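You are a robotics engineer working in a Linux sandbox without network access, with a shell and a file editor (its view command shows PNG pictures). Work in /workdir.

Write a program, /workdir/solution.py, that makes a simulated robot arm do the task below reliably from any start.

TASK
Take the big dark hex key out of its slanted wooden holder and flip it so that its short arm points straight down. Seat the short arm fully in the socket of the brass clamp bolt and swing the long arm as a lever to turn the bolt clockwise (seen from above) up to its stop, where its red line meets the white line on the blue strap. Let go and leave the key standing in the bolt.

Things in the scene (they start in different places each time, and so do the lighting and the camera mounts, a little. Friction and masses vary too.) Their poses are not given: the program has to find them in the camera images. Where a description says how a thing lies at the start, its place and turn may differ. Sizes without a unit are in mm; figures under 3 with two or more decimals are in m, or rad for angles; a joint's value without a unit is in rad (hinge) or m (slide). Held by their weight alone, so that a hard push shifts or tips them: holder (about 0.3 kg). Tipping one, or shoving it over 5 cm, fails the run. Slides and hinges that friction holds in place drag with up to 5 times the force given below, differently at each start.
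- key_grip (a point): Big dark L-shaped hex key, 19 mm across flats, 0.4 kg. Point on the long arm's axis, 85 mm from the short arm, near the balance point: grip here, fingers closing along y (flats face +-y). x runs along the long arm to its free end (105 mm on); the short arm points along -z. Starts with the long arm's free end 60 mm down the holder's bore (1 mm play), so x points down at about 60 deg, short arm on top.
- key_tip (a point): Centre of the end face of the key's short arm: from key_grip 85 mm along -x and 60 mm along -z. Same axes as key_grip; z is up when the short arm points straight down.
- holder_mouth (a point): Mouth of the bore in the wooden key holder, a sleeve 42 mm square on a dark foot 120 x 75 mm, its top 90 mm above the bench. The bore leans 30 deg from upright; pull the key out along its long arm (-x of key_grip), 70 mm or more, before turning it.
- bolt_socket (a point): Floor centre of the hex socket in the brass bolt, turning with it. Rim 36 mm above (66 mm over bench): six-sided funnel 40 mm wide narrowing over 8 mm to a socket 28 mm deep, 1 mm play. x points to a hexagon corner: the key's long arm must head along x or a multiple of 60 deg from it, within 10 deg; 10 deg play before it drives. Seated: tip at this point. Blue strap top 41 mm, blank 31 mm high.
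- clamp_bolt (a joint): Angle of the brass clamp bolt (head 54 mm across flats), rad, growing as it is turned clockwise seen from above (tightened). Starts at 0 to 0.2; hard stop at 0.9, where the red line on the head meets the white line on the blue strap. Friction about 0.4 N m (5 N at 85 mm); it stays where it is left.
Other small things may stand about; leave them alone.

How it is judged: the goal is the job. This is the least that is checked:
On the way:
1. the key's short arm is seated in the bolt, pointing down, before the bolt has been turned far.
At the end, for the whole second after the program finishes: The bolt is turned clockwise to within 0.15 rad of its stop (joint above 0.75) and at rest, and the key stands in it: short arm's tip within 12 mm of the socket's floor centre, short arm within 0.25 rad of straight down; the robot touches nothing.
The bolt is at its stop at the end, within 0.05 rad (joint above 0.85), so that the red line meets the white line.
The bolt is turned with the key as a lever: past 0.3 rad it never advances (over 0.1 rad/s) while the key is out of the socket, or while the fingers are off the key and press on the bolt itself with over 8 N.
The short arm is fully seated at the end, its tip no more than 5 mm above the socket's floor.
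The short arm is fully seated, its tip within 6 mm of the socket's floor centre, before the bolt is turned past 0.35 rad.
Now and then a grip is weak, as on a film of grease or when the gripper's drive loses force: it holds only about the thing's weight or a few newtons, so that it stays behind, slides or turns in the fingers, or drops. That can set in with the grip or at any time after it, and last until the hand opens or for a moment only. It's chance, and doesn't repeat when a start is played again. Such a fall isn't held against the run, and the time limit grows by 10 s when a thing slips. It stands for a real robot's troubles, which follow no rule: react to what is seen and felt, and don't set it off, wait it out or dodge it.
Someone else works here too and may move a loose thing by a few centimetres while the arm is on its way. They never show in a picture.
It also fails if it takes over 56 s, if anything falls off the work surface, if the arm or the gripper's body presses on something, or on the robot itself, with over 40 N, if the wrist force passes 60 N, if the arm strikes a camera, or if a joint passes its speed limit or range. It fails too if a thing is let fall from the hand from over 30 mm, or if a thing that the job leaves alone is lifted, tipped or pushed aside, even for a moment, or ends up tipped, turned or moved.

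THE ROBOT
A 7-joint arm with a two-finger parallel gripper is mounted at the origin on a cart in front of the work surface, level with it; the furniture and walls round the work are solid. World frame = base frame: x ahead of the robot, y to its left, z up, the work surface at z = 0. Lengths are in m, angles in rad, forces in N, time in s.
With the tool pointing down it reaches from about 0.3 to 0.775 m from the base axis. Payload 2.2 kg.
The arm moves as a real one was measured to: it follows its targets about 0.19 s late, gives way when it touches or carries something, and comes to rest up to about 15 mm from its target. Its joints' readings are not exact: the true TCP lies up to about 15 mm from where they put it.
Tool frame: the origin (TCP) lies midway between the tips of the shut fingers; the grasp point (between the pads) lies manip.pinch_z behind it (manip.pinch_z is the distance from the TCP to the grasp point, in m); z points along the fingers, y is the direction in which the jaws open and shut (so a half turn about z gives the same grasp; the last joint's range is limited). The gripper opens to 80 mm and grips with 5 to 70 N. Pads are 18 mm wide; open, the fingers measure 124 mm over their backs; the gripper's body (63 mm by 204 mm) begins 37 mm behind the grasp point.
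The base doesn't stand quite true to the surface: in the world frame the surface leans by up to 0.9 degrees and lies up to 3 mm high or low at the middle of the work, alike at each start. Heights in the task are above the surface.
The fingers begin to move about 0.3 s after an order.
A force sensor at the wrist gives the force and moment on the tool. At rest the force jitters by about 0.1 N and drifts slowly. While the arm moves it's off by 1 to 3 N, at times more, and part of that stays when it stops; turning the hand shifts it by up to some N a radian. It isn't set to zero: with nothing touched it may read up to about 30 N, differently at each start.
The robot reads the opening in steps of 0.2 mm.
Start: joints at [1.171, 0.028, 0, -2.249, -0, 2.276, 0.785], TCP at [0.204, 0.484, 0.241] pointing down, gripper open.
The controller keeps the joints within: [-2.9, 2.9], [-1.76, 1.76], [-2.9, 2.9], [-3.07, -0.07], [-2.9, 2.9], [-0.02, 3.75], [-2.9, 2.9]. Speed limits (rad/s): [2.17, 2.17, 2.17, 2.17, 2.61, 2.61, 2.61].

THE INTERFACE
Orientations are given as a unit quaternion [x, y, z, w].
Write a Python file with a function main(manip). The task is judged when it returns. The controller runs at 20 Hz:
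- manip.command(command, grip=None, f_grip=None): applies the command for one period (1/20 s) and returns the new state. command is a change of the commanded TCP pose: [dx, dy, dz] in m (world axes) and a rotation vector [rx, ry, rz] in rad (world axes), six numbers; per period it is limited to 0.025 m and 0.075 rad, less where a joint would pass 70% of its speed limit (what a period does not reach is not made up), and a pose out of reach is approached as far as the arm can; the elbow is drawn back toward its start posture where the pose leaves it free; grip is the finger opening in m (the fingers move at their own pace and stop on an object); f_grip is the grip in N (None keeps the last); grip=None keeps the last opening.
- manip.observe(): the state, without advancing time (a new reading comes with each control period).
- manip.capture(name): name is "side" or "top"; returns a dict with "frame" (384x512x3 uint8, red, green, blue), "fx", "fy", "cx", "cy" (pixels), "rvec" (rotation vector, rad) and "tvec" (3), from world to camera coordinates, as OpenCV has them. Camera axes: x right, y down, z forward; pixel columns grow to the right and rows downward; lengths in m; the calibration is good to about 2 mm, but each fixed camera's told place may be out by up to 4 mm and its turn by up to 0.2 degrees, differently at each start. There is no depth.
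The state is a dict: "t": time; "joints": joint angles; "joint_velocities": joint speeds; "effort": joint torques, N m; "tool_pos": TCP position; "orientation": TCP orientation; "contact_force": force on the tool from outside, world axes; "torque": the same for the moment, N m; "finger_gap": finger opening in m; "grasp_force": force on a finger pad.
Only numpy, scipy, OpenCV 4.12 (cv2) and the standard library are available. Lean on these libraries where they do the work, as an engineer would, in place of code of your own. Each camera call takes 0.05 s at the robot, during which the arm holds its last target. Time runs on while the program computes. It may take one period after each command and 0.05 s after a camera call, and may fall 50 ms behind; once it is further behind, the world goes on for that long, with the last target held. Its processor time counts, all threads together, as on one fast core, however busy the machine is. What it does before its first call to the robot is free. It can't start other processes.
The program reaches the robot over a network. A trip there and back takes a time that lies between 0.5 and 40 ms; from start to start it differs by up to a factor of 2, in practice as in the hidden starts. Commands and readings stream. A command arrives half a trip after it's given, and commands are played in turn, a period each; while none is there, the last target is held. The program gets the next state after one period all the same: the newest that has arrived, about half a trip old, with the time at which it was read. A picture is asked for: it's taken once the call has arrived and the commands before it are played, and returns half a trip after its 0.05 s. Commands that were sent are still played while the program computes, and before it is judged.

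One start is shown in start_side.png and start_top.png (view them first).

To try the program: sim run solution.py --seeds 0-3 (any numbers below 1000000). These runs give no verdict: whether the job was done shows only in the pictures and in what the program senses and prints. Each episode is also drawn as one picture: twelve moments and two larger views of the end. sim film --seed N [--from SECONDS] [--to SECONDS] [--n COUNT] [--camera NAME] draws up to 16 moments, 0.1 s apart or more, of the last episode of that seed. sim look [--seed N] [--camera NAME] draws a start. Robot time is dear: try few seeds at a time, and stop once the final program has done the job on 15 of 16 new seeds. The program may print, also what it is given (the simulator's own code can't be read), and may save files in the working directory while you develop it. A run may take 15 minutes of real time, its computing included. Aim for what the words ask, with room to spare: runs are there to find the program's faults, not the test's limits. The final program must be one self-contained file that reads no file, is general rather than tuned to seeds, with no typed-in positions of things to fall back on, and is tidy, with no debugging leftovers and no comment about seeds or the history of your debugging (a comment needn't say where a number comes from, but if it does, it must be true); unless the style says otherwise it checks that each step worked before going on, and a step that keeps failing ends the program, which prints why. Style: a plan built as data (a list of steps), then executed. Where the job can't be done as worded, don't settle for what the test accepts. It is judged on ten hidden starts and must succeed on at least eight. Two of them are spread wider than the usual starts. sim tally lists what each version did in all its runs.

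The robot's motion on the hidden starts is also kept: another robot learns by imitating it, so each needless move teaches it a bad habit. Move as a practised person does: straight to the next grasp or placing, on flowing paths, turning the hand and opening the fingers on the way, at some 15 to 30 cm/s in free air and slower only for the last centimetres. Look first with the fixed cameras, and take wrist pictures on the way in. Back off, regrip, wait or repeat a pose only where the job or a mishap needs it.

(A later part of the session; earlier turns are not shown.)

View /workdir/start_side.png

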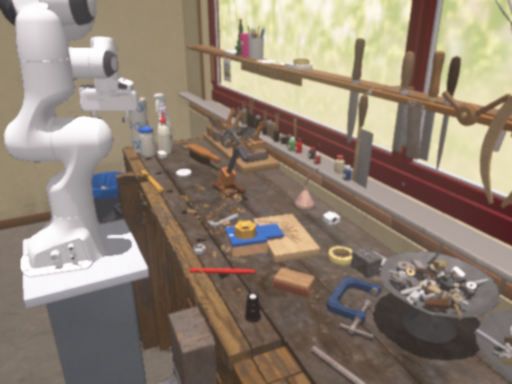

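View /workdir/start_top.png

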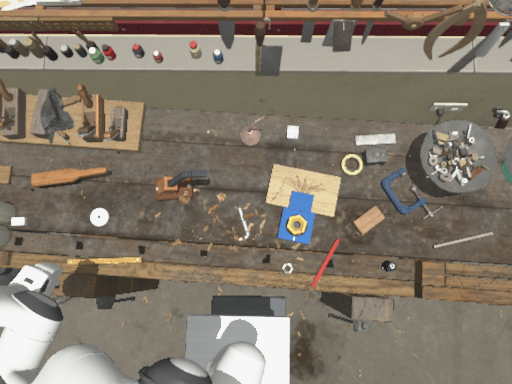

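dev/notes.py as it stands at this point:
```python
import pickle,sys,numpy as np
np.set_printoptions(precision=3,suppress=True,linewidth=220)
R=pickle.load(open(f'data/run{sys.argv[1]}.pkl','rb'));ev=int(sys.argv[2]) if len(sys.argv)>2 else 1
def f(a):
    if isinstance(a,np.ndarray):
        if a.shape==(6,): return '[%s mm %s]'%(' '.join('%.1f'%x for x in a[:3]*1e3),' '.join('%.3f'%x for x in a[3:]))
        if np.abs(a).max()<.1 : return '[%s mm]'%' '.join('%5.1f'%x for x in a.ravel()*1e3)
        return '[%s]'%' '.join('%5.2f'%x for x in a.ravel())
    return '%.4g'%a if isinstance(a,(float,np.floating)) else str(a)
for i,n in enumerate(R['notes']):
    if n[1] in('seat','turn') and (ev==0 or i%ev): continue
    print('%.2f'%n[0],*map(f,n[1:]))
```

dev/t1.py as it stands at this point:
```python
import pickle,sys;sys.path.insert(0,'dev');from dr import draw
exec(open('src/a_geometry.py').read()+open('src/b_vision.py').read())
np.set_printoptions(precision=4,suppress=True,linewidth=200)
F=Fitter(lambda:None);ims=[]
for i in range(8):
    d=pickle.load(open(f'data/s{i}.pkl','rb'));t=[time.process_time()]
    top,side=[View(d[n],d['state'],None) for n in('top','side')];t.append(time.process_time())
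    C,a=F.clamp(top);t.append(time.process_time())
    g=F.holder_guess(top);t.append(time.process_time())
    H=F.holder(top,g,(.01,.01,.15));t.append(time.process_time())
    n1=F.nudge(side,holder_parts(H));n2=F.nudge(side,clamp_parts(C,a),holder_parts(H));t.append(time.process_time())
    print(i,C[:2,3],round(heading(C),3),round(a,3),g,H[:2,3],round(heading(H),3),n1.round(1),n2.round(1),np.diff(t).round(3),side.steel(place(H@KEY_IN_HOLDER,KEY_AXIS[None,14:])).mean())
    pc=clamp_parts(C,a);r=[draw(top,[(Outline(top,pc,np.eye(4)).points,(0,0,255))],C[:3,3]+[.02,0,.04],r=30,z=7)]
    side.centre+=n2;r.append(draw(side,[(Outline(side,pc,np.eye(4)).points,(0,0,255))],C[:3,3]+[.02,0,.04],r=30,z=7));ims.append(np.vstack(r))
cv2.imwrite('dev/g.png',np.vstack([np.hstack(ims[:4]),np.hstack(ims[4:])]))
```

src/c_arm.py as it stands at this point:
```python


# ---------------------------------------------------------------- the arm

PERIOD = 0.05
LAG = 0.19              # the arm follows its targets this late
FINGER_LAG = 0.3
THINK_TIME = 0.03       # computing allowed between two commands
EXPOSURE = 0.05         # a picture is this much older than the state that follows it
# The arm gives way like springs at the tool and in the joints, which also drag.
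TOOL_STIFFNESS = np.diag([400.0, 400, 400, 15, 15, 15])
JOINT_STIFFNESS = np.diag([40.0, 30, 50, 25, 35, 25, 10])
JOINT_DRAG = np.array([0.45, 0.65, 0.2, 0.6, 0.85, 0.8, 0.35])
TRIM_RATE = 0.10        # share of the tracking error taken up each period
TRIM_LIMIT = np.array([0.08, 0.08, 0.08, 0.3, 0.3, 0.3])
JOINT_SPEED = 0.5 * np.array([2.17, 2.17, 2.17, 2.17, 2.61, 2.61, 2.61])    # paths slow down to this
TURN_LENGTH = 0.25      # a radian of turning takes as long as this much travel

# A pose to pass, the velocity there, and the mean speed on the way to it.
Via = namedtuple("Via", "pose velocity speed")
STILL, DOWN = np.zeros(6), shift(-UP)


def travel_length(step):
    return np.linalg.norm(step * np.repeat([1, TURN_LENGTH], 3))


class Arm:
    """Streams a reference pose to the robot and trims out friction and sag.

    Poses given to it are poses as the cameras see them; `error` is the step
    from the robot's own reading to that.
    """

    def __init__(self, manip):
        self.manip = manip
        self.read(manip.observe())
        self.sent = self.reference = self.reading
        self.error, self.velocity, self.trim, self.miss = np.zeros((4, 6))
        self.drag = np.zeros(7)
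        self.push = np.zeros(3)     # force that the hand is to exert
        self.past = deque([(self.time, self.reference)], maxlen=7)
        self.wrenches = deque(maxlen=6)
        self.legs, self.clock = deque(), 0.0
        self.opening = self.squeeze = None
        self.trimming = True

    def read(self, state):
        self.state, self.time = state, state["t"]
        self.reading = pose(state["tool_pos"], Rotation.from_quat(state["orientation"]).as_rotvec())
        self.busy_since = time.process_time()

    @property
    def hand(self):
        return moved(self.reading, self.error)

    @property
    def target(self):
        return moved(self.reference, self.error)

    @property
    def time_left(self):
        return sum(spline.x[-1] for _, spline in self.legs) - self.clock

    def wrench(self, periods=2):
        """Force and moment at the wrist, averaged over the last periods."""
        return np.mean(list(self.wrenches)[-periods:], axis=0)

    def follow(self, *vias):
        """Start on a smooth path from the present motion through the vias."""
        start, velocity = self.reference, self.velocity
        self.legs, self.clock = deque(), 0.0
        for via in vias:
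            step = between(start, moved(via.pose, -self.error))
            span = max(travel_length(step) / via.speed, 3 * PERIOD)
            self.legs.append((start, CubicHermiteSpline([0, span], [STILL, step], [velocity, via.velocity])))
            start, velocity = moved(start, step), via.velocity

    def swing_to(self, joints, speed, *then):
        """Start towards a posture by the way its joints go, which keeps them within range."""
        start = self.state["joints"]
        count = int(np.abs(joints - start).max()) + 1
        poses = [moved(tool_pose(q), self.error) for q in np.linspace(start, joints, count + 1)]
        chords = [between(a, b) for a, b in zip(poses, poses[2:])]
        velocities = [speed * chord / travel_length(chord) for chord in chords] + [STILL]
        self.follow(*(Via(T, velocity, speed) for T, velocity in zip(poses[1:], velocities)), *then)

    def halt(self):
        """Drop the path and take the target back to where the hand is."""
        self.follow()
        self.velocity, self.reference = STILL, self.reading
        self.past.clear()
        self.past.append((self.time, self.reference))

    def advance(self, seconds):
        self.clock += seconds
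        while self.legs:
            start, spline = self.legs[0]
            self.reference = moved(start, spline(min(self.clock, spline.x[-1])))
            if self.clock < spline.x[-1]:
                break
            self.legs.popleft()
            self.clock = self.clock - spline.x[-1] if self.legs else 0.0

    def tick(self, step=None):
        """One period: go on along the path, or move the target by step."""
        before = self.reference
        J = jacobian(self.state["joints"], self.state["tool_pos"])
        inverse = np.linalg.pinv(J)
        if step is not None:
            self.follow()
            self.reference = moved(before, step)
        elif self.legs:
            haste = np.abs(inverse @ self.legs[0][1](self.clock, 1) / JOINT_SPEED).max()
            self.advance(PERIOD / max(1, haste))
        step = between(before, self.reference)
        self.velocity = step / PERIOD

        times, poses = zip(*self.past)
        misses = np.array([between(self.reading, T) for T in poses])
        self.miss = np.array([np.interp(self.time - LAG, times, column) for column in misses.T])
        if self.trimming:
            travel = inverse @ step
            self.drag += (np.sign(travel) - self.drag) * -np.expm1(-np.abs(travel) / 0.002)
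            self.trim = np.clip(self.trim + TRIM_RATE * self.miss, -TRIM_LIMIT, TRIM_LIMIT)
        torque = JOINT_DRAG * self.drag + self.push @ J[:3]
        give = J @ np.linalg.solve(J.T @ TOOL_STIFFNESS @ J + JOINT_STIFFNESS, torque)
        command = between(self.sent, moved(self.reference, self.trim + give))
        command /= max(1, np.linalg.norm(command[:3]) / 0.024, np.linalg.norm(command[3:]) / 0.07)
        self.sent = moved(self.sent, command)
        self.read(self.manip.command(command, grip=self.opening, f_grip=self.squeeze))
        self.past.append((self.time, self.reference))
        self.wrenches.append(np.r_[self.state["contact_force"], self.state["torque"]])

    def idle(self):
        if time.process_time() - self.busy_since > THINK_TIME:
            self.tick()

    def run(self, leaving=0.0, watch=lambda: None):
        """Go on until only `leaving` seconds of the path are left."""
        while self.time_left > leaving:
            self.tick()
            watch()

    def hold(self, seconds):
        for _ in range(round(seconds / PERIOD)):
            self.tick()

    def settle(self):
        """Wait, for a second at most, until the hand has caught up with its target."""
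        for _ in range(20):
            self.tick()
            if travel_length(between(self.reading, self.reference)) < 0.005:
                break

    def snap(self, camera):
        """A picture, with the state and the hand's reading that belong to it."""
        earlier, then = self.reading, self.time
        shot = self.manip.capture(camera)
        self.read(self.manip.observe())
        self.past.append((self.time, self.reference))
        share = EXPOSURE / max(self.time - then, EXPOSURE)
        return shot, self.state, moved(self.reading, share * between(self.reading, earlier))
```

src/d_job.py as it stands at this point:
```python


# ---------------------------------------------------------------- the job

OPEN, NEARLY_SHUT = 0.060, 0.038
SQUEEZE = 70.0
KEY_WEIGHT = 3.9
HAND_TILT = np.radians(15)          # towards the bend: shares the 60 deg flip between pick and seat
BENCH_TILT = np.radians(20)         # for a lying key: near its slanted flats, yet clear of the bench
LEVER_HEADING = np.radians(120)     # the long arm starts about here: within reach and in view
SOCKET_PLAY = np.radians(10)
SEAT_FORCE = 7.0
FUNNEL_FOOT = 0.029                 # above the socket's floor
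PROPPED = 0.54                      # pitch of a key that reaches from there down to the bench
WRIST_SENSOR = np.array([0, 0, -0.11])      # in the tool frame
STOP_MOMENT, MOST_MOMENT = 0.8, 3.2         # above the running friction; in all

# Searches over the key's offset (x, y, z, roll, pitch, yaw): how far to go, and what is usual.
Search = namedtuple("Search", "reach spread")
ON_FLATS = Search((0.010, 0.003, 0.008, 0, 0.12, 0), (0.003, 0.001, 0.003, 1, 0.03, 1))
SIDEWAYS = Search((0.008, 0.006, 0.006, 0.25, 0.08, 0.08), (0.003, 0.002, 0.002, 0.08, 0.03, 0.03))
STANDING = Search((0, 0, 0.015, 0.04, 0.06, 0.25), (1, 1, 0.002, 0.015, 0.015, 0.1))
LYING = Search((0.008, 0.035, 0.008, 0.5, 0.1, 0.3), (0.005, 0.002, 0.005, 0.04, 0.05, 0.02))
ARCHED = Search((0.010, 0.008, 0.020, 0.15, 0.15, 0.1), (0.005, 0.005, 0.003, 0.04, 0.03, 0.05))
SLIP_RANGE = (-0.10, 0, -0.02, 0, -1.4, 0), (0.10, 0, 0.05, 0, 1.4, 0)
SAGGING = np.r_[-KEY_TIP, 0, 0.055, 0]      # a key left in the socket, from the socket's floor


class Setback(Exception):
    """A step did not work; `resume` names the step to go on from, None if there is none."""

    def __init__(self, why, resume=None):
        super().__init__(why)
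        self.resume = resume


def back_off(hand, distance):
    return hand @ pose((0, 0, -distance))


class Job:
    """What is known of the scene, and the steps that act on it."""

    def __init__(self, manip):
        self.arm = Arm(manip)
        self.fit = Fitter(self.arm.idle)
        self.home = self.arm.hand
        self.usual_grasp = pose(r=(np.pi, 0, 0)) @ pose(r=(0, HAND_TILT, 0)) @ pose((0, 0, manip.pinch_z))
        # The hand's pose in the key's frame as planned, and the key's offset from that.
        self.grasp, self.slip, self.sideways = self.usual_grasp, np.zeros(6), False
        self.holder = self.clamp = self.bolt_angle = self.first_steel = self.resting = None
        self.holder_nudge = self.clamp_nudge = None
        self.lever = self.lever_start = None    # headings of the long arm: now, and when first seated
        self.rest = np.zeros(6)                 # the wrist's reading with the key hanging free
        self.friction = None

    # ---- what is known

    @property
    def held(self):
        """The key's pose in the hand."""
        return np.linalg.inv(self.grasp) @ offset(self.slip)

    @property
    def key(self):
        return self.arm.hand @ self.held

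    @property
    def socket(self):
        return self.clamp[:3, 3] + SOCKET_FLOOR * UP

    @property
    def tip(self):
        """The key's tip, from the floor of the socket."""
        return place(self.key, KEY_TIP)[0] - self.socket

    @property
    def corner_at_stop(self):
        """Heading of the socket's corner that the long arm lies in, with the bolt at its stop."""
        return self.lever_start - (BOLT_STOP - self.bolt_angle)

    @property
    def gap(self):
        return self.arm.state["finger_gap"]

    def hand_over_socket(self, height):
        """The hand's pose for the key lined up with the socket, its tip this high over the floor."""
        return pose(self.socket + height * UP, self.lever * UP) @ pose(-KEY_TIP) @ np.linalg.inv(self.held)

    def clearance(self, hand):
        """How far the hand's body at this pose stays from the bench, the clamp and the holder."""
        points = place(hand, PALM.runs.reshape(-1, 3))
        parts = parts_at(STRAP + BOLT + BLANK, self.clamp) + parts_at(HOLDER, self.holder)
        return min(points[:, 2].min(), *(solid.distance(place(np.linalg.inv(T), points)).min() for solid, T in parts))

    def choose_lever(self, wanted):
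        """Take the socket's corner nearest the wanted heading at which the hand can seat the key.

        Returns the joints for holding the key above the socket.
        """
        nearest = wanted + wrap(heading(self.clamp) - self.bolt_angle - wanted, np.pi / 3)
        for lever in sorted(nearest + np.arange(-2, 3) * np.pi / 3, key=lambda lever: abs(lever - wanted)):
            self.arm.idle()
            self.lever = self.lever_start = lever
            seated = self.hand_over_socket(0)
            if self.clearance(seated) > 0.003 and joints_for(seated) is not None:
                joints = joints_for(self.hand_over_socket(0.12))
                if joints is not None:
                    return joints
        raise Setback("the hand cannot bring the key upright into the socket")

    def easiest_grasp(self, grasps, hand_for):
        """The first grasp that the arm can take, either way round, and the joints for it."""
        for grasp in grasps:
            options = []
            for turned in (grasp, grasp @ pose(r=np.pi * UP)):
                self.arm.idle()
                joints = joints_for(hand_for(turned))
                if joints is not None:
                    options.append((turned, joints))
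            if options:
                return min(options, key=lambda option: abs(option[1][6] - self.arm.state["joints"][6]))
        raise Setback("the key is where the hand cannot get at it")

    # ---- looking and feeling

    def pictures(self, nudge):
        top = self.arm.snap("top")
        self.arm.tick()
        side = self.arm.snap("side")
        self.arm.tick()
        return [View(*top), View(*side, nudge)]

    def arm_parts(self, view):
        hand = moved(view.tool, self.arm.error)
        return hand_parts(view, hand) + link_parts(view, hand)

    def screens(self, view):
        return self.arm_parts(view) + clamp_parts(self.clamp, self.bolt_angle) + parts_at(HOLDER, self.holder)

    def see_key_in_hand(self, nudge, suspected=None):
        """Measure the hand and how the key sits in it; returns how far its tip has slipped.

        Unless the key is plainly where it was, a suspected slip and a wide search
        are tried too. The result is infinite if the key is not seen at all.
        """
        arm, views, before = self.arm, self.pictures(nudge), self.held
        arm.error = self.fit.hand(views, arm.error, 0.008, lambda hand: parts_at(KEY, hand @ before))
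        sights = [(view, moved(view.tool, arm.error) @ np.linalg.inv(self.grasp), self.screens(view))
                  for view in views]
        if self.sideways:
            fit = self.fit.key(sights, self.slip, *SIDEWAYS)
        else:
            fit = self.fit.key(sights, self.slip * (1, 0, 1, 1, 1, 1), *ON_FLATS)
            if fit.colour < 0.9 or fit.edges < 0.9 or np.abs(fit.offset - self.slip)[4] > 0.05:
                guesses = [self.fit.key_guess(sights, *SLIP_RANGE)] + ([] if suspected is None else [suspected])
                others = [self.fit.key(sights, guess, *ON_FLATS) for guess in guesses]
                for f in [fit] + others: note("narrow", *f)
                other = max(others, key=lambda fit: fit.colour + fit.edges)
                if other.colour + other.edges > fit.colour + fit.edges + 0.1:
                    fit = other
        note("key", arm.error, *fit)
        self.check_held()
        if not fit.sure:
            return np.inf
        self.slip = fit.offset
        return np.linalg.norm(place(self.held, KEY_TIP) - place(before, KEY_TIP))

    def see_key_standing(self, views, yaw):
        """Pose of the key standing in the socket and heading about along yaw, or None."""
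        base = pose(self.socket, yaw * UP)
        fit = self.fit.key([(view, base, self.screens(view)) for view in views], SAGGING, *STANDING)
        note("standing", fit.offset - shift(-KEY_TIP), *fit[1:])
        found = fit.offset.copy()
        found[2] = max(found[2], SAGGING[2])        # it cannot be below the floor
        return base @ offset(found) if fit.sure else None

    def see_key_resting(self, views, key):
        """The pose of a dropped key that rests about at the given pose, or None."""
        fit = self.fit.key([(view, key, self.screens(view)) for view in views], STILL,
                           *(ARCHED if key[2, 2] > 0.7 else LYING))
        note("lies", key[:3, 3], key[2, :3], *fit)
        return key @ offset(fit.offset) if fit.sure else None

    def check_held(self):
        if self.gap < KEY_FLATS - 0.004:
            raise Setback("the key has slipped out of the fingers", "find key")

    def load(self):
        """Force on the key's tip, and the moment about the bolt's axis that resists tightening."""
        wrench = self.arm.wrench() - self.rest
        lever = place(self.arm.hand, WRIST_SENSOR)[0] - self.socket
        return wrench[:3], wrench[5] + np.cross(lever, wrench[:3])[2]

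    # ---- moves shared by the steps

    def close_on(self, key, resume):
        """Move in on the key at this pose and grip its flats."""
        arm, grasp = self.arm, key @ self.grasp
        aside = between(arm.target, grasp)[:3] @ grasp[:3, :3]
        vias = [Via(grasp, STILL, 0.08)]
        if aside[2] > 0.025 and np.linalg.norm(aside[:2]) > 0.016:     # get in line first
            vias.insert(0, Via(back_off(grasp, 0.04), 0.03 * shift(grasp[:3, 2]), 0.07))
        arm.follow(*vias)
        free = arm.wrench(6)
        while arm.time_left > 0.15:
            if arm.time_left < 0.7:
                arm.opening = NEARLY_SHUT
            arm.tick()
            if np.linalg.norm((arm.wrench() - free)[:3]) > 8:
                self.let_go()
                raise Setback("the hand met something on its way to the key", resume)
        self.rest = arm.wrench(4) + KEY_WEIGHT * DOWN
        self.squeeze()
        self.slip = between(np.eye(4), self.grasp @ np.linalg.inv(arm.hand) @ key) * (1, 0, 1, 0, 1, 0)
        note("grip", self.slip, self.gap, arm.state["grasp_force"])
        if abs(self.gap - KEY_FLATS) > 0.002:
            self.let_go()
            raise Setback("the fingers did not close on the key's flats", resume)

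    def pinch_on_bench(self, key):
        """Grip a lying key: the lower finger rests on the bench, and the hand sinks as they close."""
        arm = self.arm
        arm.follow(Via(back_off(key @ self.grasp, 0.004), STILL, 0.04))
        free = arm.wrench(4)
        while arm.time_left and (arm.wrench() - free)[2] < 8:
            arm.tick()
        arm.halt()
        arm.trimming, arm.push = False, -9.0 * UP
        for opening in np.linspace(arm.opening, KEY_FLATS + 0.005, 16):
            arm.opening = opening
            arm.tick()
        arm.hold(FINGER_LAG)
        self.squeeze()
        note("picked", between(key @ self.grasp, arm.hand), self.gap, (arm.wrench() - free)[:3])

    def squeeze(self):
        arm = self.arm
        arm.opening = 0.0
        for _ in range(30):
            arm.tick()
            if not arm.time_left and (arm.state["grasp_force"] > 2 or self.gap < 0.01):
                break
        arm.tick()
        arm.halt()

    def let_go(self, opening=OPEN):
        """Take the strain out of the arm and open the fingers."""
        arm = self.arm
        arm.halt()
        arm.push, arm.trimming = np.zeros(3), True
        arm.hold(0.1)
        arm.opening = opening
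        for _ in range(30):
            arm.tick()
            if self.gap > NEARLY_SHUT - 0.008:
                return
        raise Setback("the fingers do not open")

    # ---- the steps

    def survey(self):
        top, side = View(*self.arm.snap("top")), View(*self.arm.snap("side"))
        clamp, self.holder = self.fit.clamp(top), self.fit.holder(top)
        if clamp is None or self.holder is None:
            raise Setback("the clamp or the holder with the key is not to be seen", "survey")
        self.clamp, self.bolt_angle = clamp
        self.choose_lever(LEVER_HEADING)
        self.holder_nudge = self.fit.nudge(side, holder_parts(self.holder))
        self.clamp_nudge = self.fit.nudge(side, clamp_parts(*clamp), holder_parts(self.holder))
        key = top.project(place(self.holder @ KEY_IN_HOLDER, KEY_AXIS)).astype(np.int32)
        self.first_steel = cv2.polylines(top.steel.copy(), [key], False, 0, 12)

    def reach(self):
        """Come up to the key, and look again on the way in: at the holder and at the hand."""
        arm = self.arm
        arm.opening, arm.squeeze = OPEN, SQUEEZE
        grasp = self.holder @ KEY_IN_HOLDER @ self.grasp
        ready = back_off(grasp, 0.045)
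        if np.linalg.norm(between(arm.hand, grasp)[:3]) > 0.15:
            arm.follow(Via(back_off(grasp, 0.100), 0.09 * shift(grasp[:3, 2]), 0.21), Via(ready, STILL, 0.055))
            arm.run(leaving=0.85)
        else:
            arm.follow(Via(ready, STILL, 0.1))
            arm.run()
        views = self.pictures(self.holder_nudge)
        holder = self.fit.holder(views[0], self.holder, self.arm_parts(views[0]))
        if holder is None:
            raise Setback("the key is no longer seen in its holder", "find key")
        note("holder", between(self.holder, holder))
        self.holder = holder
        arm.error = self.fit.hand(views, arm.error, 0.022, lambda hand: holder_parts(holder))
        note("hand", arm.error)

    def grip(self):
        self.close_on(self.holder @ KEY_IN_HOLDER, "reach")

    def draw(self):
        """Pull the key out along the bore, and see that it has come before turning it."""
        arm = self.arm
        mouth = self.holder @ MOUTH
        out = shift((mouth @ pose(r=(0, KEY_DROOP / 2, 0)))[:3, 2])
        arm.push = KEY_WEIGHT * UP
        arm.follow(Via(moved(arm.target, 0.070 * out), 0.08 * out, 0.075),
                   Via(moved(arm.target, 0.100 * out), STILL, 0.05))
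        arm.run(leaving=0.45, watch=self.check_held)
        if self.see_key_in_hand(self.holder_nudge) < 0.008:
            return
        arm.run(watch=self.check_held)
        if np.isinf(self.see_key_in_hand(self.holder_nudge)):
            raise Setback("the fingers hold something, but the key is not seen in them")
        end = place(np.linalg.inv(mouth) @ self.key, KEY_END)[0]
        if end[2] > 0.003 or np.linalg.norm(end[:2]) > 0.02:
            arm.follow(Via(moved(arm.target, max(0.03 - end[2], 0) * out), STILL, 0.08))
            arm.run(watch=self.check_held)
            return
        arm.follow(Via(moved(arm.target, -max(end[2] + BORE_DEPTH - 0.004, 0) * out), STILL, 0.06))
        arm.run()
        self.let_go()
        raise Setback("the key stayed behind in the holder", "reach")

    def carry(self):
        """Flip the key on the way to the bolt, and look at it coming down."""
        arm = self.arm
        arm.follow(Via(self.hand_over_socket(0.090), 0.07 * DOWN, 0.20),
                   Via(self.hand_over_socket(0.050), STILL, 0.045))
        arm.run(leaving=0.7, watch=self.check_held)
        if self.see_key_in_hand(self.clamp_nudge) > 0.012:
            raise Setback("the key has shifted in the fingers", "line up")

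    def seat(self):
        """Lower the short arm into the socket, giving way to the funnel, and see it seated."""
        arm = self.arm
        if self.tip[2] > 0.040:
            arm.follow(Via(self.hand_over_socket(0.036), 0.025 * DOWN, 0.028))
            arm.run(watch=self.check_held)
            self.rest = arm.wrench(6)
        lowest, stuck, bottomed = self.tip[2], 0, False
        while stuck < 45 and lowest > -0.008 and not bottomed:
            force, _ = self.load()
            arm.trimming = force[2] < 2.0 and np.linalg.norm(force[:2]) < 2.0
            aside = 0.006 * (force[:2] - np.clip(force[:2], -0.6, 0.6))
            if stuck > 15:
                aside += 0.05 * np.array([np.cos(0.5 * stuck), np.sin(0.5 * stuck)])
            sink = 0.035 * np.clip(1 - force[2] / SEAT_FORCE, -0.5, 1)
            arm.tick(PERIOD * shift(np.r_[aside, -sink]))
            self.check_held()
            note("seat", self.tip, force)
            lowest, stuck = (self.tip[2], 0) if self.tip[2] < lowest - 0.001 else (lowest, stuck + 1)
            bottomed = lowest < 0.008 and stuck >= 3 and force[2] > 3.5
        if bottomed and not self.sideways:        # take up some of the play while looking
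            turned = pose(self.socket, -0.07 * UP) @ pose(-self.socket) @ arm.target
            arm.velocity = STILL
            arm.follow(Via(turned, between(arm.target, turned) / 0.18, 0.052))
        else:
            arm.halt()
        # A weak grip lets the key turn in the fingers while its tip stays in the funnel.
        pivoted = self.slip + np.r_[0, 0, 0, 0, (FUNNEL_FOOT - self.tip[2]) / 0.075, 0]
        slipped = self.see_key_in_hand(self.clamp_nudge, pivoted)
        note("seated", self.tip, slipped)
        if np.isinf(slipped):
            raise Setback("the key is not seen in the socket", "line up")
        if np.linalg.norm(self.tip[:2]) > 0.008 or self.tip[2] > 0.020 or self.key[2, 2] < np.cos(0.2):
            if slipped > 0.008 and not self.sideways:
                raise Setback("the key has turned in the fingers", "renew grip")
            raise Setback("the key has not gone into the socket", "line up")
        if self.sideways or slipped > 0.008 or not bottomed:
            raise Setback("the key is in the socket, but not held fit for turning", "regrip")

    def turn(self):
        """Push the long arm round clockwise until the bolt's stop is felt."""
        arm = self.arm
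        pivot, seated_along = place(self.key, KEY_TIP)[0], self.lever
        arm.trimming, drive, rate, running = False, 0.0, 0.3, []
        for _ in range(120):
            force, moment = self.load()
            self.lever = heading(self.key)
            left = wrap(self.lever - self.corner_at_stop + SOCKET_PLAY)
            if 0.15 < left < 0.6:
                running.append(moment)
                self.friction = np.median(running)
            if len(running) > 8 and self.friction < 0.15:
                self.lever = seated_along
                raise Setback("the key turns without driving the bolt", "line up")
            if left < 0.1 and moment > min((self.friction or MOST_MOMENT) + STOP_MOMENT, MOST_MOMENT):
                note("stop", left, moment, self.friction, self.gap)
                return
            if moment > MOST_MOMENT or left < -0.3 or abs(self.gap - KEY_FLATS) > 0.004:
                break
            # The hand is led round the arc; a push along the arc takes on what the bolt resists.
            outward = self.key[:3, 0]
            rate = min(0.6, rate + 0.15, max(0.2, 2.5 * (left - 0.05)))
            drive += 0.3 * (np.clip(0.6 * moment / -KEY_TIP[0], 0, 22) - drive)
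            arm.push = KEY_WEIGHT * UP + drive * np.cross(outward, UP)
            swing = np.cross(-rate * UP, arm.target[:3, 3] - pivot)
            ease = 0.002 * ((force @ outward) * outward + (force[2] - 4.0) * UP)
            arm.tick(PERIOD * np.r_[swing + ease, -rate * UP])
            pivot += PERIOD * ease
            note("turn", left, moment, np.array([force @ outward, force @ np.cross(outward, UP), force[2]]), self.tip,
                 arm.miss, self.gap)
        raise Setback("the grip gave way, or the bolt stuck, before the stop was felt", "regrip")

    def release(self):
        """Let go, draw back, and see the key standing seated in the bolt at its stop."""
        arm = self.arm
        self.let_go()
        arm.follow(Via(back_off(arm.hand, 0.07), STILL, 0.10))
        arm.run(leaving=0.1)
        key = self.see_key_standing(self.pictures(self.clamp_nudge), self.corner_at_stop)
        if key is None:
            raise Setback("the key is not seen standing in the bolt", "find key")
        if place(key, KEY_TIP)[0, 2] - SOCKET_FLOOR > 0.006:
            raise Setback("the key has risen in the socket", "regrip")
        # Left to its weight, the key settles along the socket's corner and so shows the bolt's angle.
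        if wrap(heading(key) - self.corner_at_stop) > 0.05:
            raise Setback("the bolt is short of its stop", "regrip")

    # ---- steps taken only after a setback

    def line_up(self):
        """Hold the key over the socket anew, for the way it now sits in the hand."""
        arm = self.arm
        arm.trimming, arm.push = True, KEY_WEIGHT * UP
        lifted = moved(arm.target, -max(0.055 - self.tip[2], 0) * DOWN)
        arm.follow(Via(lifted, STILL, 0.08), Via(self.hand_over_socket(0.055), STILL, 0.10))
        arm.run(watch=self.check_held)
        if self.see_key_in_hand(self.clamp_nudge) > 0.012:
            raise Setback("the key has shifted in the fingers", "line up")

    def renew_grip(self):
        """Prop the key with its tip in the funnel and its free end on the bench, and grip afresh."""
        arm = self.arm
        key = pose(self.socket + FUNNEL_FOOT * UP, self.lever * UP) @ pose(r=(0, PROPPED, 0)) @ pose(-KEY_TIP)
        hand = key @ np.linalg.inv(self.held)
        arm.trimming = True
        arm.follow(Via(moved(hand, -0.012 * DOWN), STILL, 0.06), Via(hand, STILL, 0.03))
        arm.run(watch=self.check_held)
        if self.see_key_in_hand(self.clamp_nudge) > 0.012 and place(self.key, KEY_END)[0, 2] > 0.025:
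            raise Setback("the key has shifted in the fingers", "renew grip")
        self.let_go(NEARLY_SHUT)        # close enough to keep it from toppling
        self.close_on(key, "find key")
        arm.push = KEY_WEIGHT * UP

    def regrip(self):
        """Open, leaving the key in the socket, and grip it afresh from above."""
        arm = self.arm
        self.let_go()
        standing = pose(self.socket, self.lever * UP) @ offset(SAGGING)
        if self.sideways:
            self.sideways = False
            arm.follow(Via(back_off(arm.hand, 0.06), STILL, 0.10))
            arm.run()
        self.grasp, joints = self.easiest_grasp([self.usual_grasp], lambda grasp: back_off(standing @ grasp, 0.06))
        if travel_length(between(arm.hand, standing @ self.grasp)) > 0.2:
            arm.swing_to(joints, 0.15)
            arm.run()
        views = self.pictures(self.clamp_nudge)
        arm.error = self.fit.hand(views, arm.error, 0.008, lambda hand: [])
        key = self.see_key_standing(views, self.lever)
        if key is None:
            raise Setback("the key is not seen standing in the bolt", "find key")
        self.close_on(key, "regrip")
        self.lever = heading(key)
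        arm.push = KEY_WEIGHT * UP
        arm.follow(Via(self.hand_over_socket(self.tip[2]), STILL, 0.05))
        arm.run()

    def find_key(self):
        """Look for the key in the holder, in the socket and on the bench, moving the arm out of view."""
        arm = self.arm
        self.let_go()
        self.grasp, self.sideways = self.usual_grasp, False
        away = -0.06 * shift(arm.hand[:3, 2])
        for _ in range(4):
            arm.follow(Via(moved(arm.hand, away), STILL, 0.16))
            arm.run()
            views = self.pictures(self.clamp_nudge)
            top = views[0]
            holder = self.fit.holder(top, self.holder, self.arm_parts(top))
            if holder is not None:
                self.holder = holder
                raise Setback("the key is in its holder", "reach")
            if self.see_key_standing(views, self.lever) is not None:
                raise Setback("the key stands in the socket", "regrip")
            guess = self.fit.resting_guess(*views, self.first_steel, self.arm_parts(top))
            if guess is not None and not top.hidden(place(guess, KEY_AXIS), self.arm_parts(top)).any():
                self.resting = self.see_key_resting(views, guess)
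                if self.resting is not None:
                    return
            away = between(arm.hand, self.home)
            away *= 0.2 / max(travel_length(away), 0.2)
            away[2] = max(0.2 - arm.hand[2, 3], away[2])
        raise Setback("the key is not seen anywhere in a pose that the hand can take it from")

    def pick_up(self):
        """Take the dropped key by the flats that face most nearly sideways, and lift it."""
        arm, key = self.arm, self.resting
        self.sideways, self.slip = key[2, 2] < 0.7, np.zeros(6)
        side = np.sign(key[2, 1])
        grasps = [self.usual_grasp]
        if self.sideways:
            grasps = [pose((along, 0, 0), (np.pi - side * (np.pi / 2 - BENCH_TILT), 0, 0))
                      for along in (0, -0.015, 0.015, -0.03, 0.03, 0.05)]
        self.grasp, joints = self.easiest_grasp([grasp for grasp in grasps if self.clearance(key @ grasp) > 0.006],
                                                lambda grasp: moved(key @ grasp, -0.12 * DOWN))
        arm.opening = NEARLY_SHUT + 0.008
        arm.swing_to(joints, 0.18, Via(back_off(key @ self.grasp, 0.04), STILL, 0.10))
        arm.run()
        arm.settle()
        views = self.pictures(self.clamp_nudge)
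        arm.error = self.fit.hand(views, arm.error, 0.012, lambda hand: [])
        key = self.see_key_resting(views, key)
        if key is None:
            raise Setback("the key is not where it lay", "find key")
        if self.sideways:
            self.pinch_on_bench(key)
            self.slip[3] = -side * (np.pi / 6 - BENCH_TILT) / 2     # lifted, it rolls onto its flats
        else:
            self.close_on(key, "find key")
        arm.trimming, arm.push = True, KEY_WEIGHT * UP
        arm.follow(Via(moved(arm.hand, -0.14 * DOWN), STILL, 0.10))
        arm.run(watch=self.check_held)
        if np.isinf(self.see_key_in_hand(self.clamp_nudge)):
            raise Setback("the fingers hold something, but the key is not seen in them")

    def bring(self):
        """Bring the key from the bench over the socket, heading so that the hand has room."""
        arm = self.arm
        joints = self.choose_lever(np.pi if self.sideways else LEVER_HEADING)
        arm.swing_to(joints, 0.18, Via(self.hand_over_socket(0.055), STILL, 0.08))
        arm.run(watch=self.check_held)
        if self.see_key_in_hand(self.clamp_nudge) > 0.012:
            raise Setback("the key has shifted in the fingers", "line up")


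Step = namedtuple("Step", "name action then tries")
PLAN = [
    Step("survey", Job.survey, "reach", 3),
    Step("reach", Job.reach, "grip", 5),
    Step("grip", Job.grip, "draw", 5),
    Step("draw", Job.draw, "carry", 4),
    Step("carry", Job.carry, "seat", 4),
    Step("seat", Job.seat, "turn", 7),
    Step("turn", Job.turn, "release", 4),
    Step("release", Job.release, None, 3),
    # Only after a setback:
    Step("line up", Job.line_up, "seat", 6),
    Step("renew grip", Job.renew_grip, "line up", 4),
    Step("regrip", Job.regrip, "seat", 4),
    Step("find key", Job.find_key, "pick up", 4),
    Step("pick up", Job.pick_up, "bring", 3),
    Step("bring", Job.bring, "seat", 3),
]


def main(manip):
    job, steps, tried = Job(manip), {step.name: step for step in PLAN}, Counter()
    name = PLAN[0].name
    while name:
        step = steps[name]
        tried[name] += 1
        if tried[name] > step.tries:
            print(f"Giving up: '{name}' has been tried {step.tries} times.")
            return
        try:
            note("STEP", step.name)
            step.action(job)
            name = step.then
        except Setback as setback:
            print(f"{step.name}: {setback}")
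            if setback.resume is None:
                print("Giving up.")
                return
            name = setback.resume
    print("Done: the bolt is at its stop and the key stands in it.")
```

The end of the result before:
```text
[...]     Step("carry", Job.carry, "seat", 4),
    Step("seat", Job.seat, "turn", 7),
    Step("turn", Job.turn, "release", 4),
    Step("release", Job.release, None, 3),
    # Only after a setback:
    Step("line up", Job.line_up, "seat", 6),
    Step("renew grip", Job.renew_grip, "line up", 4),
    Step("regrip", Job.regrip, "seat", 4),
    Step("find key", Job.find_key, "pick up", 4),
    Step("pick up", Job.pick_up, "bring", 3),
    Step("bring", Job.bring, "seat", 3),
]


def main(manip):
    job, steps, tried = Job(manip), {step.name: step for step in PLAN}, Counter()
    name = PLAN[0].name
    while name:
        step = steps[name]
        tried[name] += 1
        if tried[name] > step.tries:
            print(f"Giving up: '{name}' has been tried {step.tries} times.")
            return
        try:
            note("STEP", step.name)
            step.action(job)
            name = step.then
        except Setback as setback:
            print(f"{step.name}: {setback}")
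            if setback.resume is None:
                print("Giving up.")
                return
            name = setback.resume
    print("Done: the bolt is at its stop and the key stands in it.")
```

```bash
cd /workdir; python3 dev/notes.py 22 0 | tail -20; ls pics | tail -30; sim tally | tail -30
```

```text
0.16 clampfit 1.522 2.364 [  3.3   2.9  42.6 mm]
0.31 holderfit 1.383 1
0.41 STEP reach
3.92 holderfit 1.456 1
3.92 holder [0.2 -1.0 0.0 mm 0.000 0.000 0.001]
4.07 hand [-5.7 -0.8 -4.4 mm 0.000 0.000 0.000]
4.07 STEP grip
5.27 grip [-1.2 0.0 2.4 mm -0.000 -0.005 -0.000] 0.01862 69.71
5.27 STEP draw
6.78 key [-6.0 -0.6 -3.1 mm 0.000 0.000 0.000] [-1.0 -1.4 2.1 mm -0.000 -0.022 -0.000] 0.9977 1.221
6.78 STEP carry
8.57 STEP find key
10.07 holderfit 1.127 0
10.22 standing [0.0 0.0 0.4 mm 0.001 0.055 0.155] 0.01073 0.741
10.38 lying [ 2.26  1.58  1.71] [ 0.39  0.06  0.01]
11.98 holderfit 1.124 0
12.18 standing [0.0 0.0 0.2 mm -0.002 0.043 0.185] 0.08293 0.6885
12.38 lying [ 2.76  1.77  2.35] [ 0.39  0.07  0.01]
12.53 lies [ 0.39  0.07  0.01] [ 0.00  1.00  0.00] [-3.3 2.3 -1.0 mm 0.005 -0.041 -0.004] 0.9764 1.227
12.53 STEP pick up
film_19_7.png
film_19_8.png
film_29_10.png
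film_29_11.png
film_29_12.png
film_29_13.png
film_29_14.png
film_29_15.png
film_29_16.png
film_29_17.png
film_29_8.png
film_29_9.png
film_60_13.png
film_61_20.png
film_62_21.png
film_65_22.png
film_65_23.png
film_65_24.png
film_67_23.png
film_67_24.png
film_68_25.png
film_69_26.png
film_70_25.png
film_71_27.png
film_72_25.png
film_73_28.png
film_74_119.png
film_75_105.png
film_76_22.png
part_0_13.png
versions 1-9: 61 runs
version 10, dev/run.py: 1 runs, on seeds 21; peak wrist force 5 N, highest fall 52 mm, largest shift of a thing to be left alone 112 mm
version 11, dev/run.py: 3 runs, on seeds 22-24; peak wrist force 24 N, highest fall 172 mm, largest shift of a thing to be left alone 43 mm
version 12, dev/run.py: 2 runs, on seeds 23-24; peak wrist force 11 N, highest fall 167 mm, largest shift of a thing to be left alone 4 mm
version 13, dev/run.py: 1 runs, on seeds 25; peak wrist force 6 N, highest fall 12 mm, largest shift of a thing to be left alone 2 mm
version 14, dev/run.py: 1 runs, on seeds 26; peak wrist force 14 N, highest fall 0 mm, largest shift of a thing to be left alone 2 mm
version 15, dev/run.py: 1 runs, on seeds 25; peak wrist force 12 N, highest fall 1 mm, largest shift of a thing to be left alone 1 mm
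version 16, dev/run.py: 1 runs, on seeds 27; peak wrist force 13 N, highest fall 0 mm, largest shift of a thing to be left alone 1 mm
version 17, dev/run.py: 1 runs, on seeds 25; peak wrist force 9 N, highest fall 0 mm, largest shift of a thing to be left alone 2 mm
version 18, dev/run.py: 1 runs, on seeds 28; peak wrist force 11 N, highest fall 0 mm, largest shift of a thing to be left alone 2 mm
version 19, dev/run.py: 1 runs, on seeds 119; peak wrist force 11 N, highest fall 12 mm, largest shift of a thing to be left alone 7 mm
version 20, dev/run.py: 1 runs, on seeds 105; peak wrist force 21 N, highest fall 63 mm, largest shift of a thing to be left alone 50 mm
version 21, dev/run.py: 1 runs, on seeds 22; peak wrist force 4 N, highest fall 134 mm, largest shift of a thing to be left alone 43 mm
The program as it stands hasn't run.
```

```bash
cd /workdir; sim tally | head -20; cat dev/replay.py dev/lib.py | head -80; cat > dev/t6.py <<'E'
import pickle,numpy as np
src="".join(open(f"src/{n}").read() for n in ["a_geometry.py","b_vision.py","c_arm.py","d_job.py"])
exec(src)
R=pickle.load(open("data/run22.pkl","rb"))
s=R["shots"][-1]
n=[x for x in R["notes"] if x[1]=="lies"][-1]
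print(n, s["clamp"][:3,3], heading(s["clamp"]), s["holder"][:3,3])
E
python3 dev/t6.py
```

View /workdir/pics/film_76_22.png

```text
versions 1-9: 61 runs
version 10, dev/run.py: 1 runs, on seeds 21; peak wrist force 5 N, highest fall 52 mm, largest shift of a thing to be left alone 112 mm
version 11, dev/run.py: 3 runs, on seeds 22-24; peak wrist force 24 N, highest fall 172 mm, largest shift of a thing to be left alone 43 mm
version 12, dev/run.py: 2 runs, on seeds 23-24; peak wrist force 11 N, highest fall 167 mm, largest shift of a thing to be left alone 4 mm
version 13, dev/run.py: 1 runs, on seeds 25; peak wrist force 6 N, highest fall 12 mm, largest shift of a thing to be left alone 2 mm
version 14, dev/run.py: 1 runs, on seeds 26; peak wrist force 14 N, highest fall 0 mm, largest shift of a thing to be left alone 2 mm
version 15, dev/run.py: 1 runs, on seeds 25; peak wrist force 12 N, highest fall 1 mm, largest shift of a thing to be left alone 1 mm
version 16, dev/run.py: 1 runs, on seeds 27; peak wrist force 13 N, highest fall 0 mm, largest shift of a thing to be left alone 1 mm
version 17, dev/run.py: 1 runs, on seeds 25; peak wrist force 9 N, highest fall 0 mm, largest shift of a thing to be left alone 2 mm
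version 18, dev/run.py: 1 runs, on seeds 28; peak wrist force 11 N, highest fall 0 mm, largest shift of a thing to be left alone 2 mm
version 19, dev/run.py: 1 runs, on seeds 119; peak wrist force 11 N, highest fall 12 mm, largest shift of a thing to be left alone 7 mm
version 20, dev/run.py: 1 runs, on seeds 105; peak wrist force 21 N, highest fall 63 mm, largest shift of a thing to be left alone 50 mm
version 21, dev/run.py: 1 runs, on seeds 22; peak wrist force 4 N, highest fall 134 mm, largest shift of a thing to be left alone 43 mm
The program as it stands hasn't run.
exec(open('dev/lib.py').read())
class FA:
    def __init__(s): s.error=np.zeros(6)
    def idle(s): pass
res=[]
for sd in sys.argv[1:]:
    R=load(sd);P=list(pairs(R));j=Job.__new__(Job);j.arm=FA();j.fit=F;j.slip=np.zeros(6);j.clamp_nudge=0
    j.grasp=pose(r=(np.pi, 0, 0)) @ pose(r=(0, HAND_TILT, 0)) @ pose((0, 0, .0088));out=[]
    note=lambda *a:out.append('%s %.2f'%(a[0],a[-1]))
    names=[p[0] for p in P]
    if names[:5]!=['survey','reach','draw','carry','seat']: continue
    seat=P[4][1][1].tool
    for name,V,a,b in P[1:5]:
        j.clamp,j.bolt_angle,j.holder=b['clamp'],b['angle'],b['holder'];j.pictures=lambda n:V;t=time.process_time()
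        if name=='reach': j.arm.error=F.hand(V,np.zeros(6),.022,lambda h:holder_parts(j.holder))
        elif name=='draw': j.see_key_in_hand(0,parts_at(HOLDER,j.holder))
        else: j.see_key_at_bolt()
        tip=place(moved(seat,j.arm.error)@j.held,KEY_TIP)[0]-j.socket
        print(sd,name,'err',(j.arm.error[:3]*1e3).round(1),'slip',(j.slip[[0,1,2,4]]*1e3).round(1),'seated tip',(tip*1e3).round(1),out,'%.2fs'%(time.process_time()-t));out.clear()
        if name=='carry':res.append(tip*1e3)
print(np.mean(res,0),np.std(res,0))
import pickle,sys,glob;sys.path.insert(0,'dev');from dr import draw
exec(''.join(open(f).read() for f in sorted(glob.glob('src/[a-d]_*.py'))))
note=lambda *a:None
np.set_printoptions(precision=3,suppress=True,linewidth=200)
tool=lambda s:pose(s['tool_pos'],Rotation.from_quat(s['orientation']).as_rotvec())
F=Fitter(lambda:None)
def load(sd): return pickle.load(open(f'data/run{sd}.pkl','rb'))
def view(s,n):
    a,b=tool(s['state']),tool(s['before']);sh=.05/max(s['state']['t']-s['before']['t'],.05)
    return View(s['shot'],s['state'],moved(a,sh*between(a,b)),n if s['name']=='side' and n is not None else (0,0))
def pairs(R):
    S=R['shots'];st=[(n[0],n[2]) for n in R['notes'] if n[1]=='STEP']
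    for i in range(0,len(S)-1,2):
        name=[n for t,n in st if t<=S[i]['before']['t']+1e-6][-1]
        n=S[i]['hn'] if name in('reach','draw') else S[i]['cn']
        yield name,[view(S[i],n),view(S[i+1],n)],S[i],S[min(i+2,len(S)-1)]
(12.5333, 'lies', array([0.3855609 , 0.07067889, 0.0095    ]), array([0.00000000e+00, 1.00000000e+00, 2.22044605e-16]), array([-0.00330009,  0.00231185, -0.00103742,  0.00468727, -0.04148389,
       -0.00357079]), np.float64(0.9764498522344524), np.float64(1.2272753070989253)) [0.48162784 0.13051075 0.        ] -0.03904003720999991 [ 0.48995933 -0.07482468  0.        ]
```

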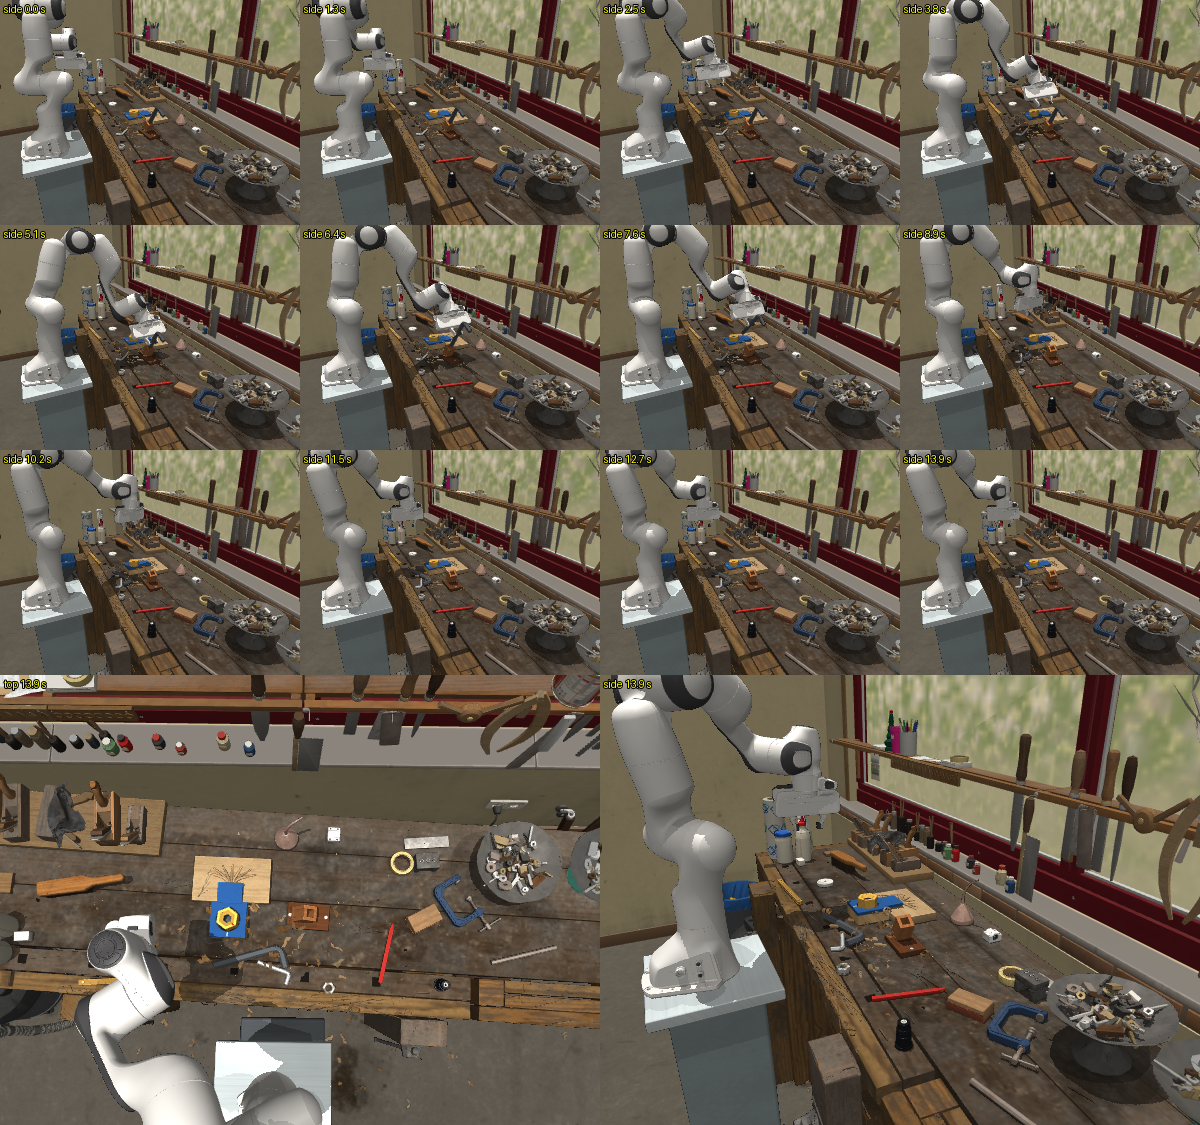

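```bash
cd /workdir
python3 - <<'E'
import re
p='src/c_arm.py'; s=open(p).read()
s=s.replace("self.error, self.velocity, self.trim, self.miss = np.zeros((4, 6))","self.error, self.velocity, self.trim = np.zeros((3, 6))")
s=s.replace("self.miss = np.array([np.interp","miss = np.array([np.interp").replace("TRIM_RATE * self.miss","TRIM_RATE * miss")
open(p,'w').write(s)
p='src/d_job.py'; s=open(p).read()
s=s.replace("self.tip,\n                 arm.miss, self.gap)","self.tip, self.gap)")
open(p,'w').write(s)
E
cat > dev/build.py <<'E'
import ast,glob
src="".join(open(f).read() for f in sorted(glob.glob('/workdir/src/[a-d]_*.py')))
drop=set()
isnote=lambda n:isinstance(n,ast.Expr) and isinstance(n.value,ast.Call) and getattr(n.value.func,'id','')=='note'
for n in ast.walk(ast.parse(src)):
    if isnote(n): drop|=set(range(n.lineno,n.end_lineno+1))
out="".join(l for i,l in enumerate(src.splitlines(True),1) if i not in drop)
open('/workdir/solution.py','w').write(out)
t=ast.parse(out)
from collections import Counter
loads=Counter(n.id for n in ast.walk(t) if isinstance(n,ast.Name) and isinstance(n.ctx,ast.Load))
attrs=Counter(n.attr for n in ast.walk(t) if isinstance(n,ast.Attribute) and isinstance(n.ctx,ast.Load))
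import builtins
stores={n.id for n in ast.walk(t) if isinstance(n,ast.Name) and isinstance(n.ctx,ast.Store)}|{n.name for n in ast.walk(t) if isinstance(n,(ast.FunctionDef,ast.ClassDef))}|{a.asname or a.name for n in ast.walk(t) if isinstance(n,(ast.Import,ast.ImportFrom)) for a in n.names}
args={n.arg for n in ast.walk(t) if isinstance(n,ast.arg)}
print("unused",[s for s in stores if not loads[s] and not attrs[s]])
print("undefined",[l for l in loads if l not in stores|args and not hasattr(builtins,l)])
print("unused attrs",{n.attr for n in ast.walk(t) if isinstance(n,ast.Attribute) and isinstance(n.ctx,ast.Store) and not attrs[n.attr]})
for f in ast.walk(t):
    if isinstance(f,ast.FunctionDef):
        L={n.id for n in ast.walk(f) if isinstance(n,ast.Name) and isinstance(n.ctx,ast.Load)}
        S={n.id for n in ast.walk(f) if isinstance(n,ast.Name) and isinstance(n.ctx,ast.Store)}|{a.arg for a in f.args.args}
        if S-L-{'_','self'}: print("local unused",f.name,S-L)
print("max line",max(map(len,out.splitlines())),"lines",len(out.splitlines()))
E
python3 dev/build.py; grep -n "note\|seed\|debug" solution.py; time python3 -c "import solution"; cat dev/verify.py
```

```text
unused ['_', 'main']
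undefined ['setback']
unused attrs set()
max line 118 lines 1274
import pickle,sys;sys.path.insert(0,'dev');from dr import draw
import glob
exec(''.join(open(f).read() for f in sorted(glob.glob('src/[a-d]_*.py'))))
note=lambda *a:None
np.set_printoptions(precision=3,suppress=True,linewidth=200)
tool=lambda s:pose(s['tool_pos'],Rotation.from_quat(s['orientation']).as_rotvec())
F=Fitter(lambda:None);ims=[]
for sd in sys.argv[1:]:
    R=pickle.load(open(f'data/run{sd}.pkl','rb'));a,b=R['shots'][-2:];C=a['clamp']
    top=View(a['shot'],a['state'],tool(a['state']));side=View(b['shot'],b['state'],tool(b['state']),b['cn'])
    th=np.linspace(0,2*np.pi,180,endpoint=False)
    P=np.array([prism(r,180,[.066]) for r in np.linspace(.020,.026,5)]);c=top.sample(top.rgb,top.project(place(C,P)),cv2.INTER_CUBIC).mean(0)
    r=np.log(c[:,0]/c[:,1]);r=np.clip(r-np.median(r[abs(th-np.pi)<1]),0,1)**3*(abs(th-np.pi-.3)<.7);ar=np.pi+.9-(r*th).sum()/(r.sum()+1e-9)
    sock=C[:3,3]+SOCKET_FLOOR*UP;best=None
    for yaw in np.radians([40,60,80,100]):
        base=pose(sock,yaw*UP);f,s=F.key([(v,base,clamp_parts(C,.9)) for v in (top,side)],shift(-KEY_TIP),(0,0,.012,.08,.1,.25),(1,1,1,1,1,1))
        if best is None or s>best[0]: best=s,base@offset(f),f
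    K=best[1];H0=R['shots'][2]['holder'];H=a['holder'];o=Outline(top,parts_at(HOLDER,H),H);x,s=F.best(lambda x:o.score(upright(*x.T)),np.r_[H[:2,3],heading(H)],(.03,.03,.4),300,20)
    print(sd,'red line at %.3f (start %.2f)'%(ar,a['angle']),'key sure %.2f tip z %.1f tilt %.3f head-stop %.3f'%(best[0],(place(K,KEY_TIP)[0,2]-.03)*1e3,np.arccos(K[2,2]),wrap(heading(K)-heading(C)+.9,np.pi/3)),'holder moved by other',(between(H0,H)[[0,1,5]]*1e3).round(),'by me',(between(H,upright(*x))[[0,1,5]]*1e3).round(),'t %.1f'%R.get('end',0))
    ims.append(np.vstack([draw(top,[],sock+[0,.01,.036],r=22,z=7),draw(side,[(Outline(side,parts_at(KEY,K),np.eye(4),clamp_parts(C,.9)).points,(0,0,255))],sock+[0.02,.03,.05],r=22,z=7)]))
while len(ims)%6 and len(ims)>6: ims.append(0*ims[0])
cv2.imwrite('dev/g.png',np.vstack([np.hstack(ims[i:i+6]) for i in range(0,len(ims),6)]))

real	0m0.436s
user	0m0.910s
sys	0m0.071s
```

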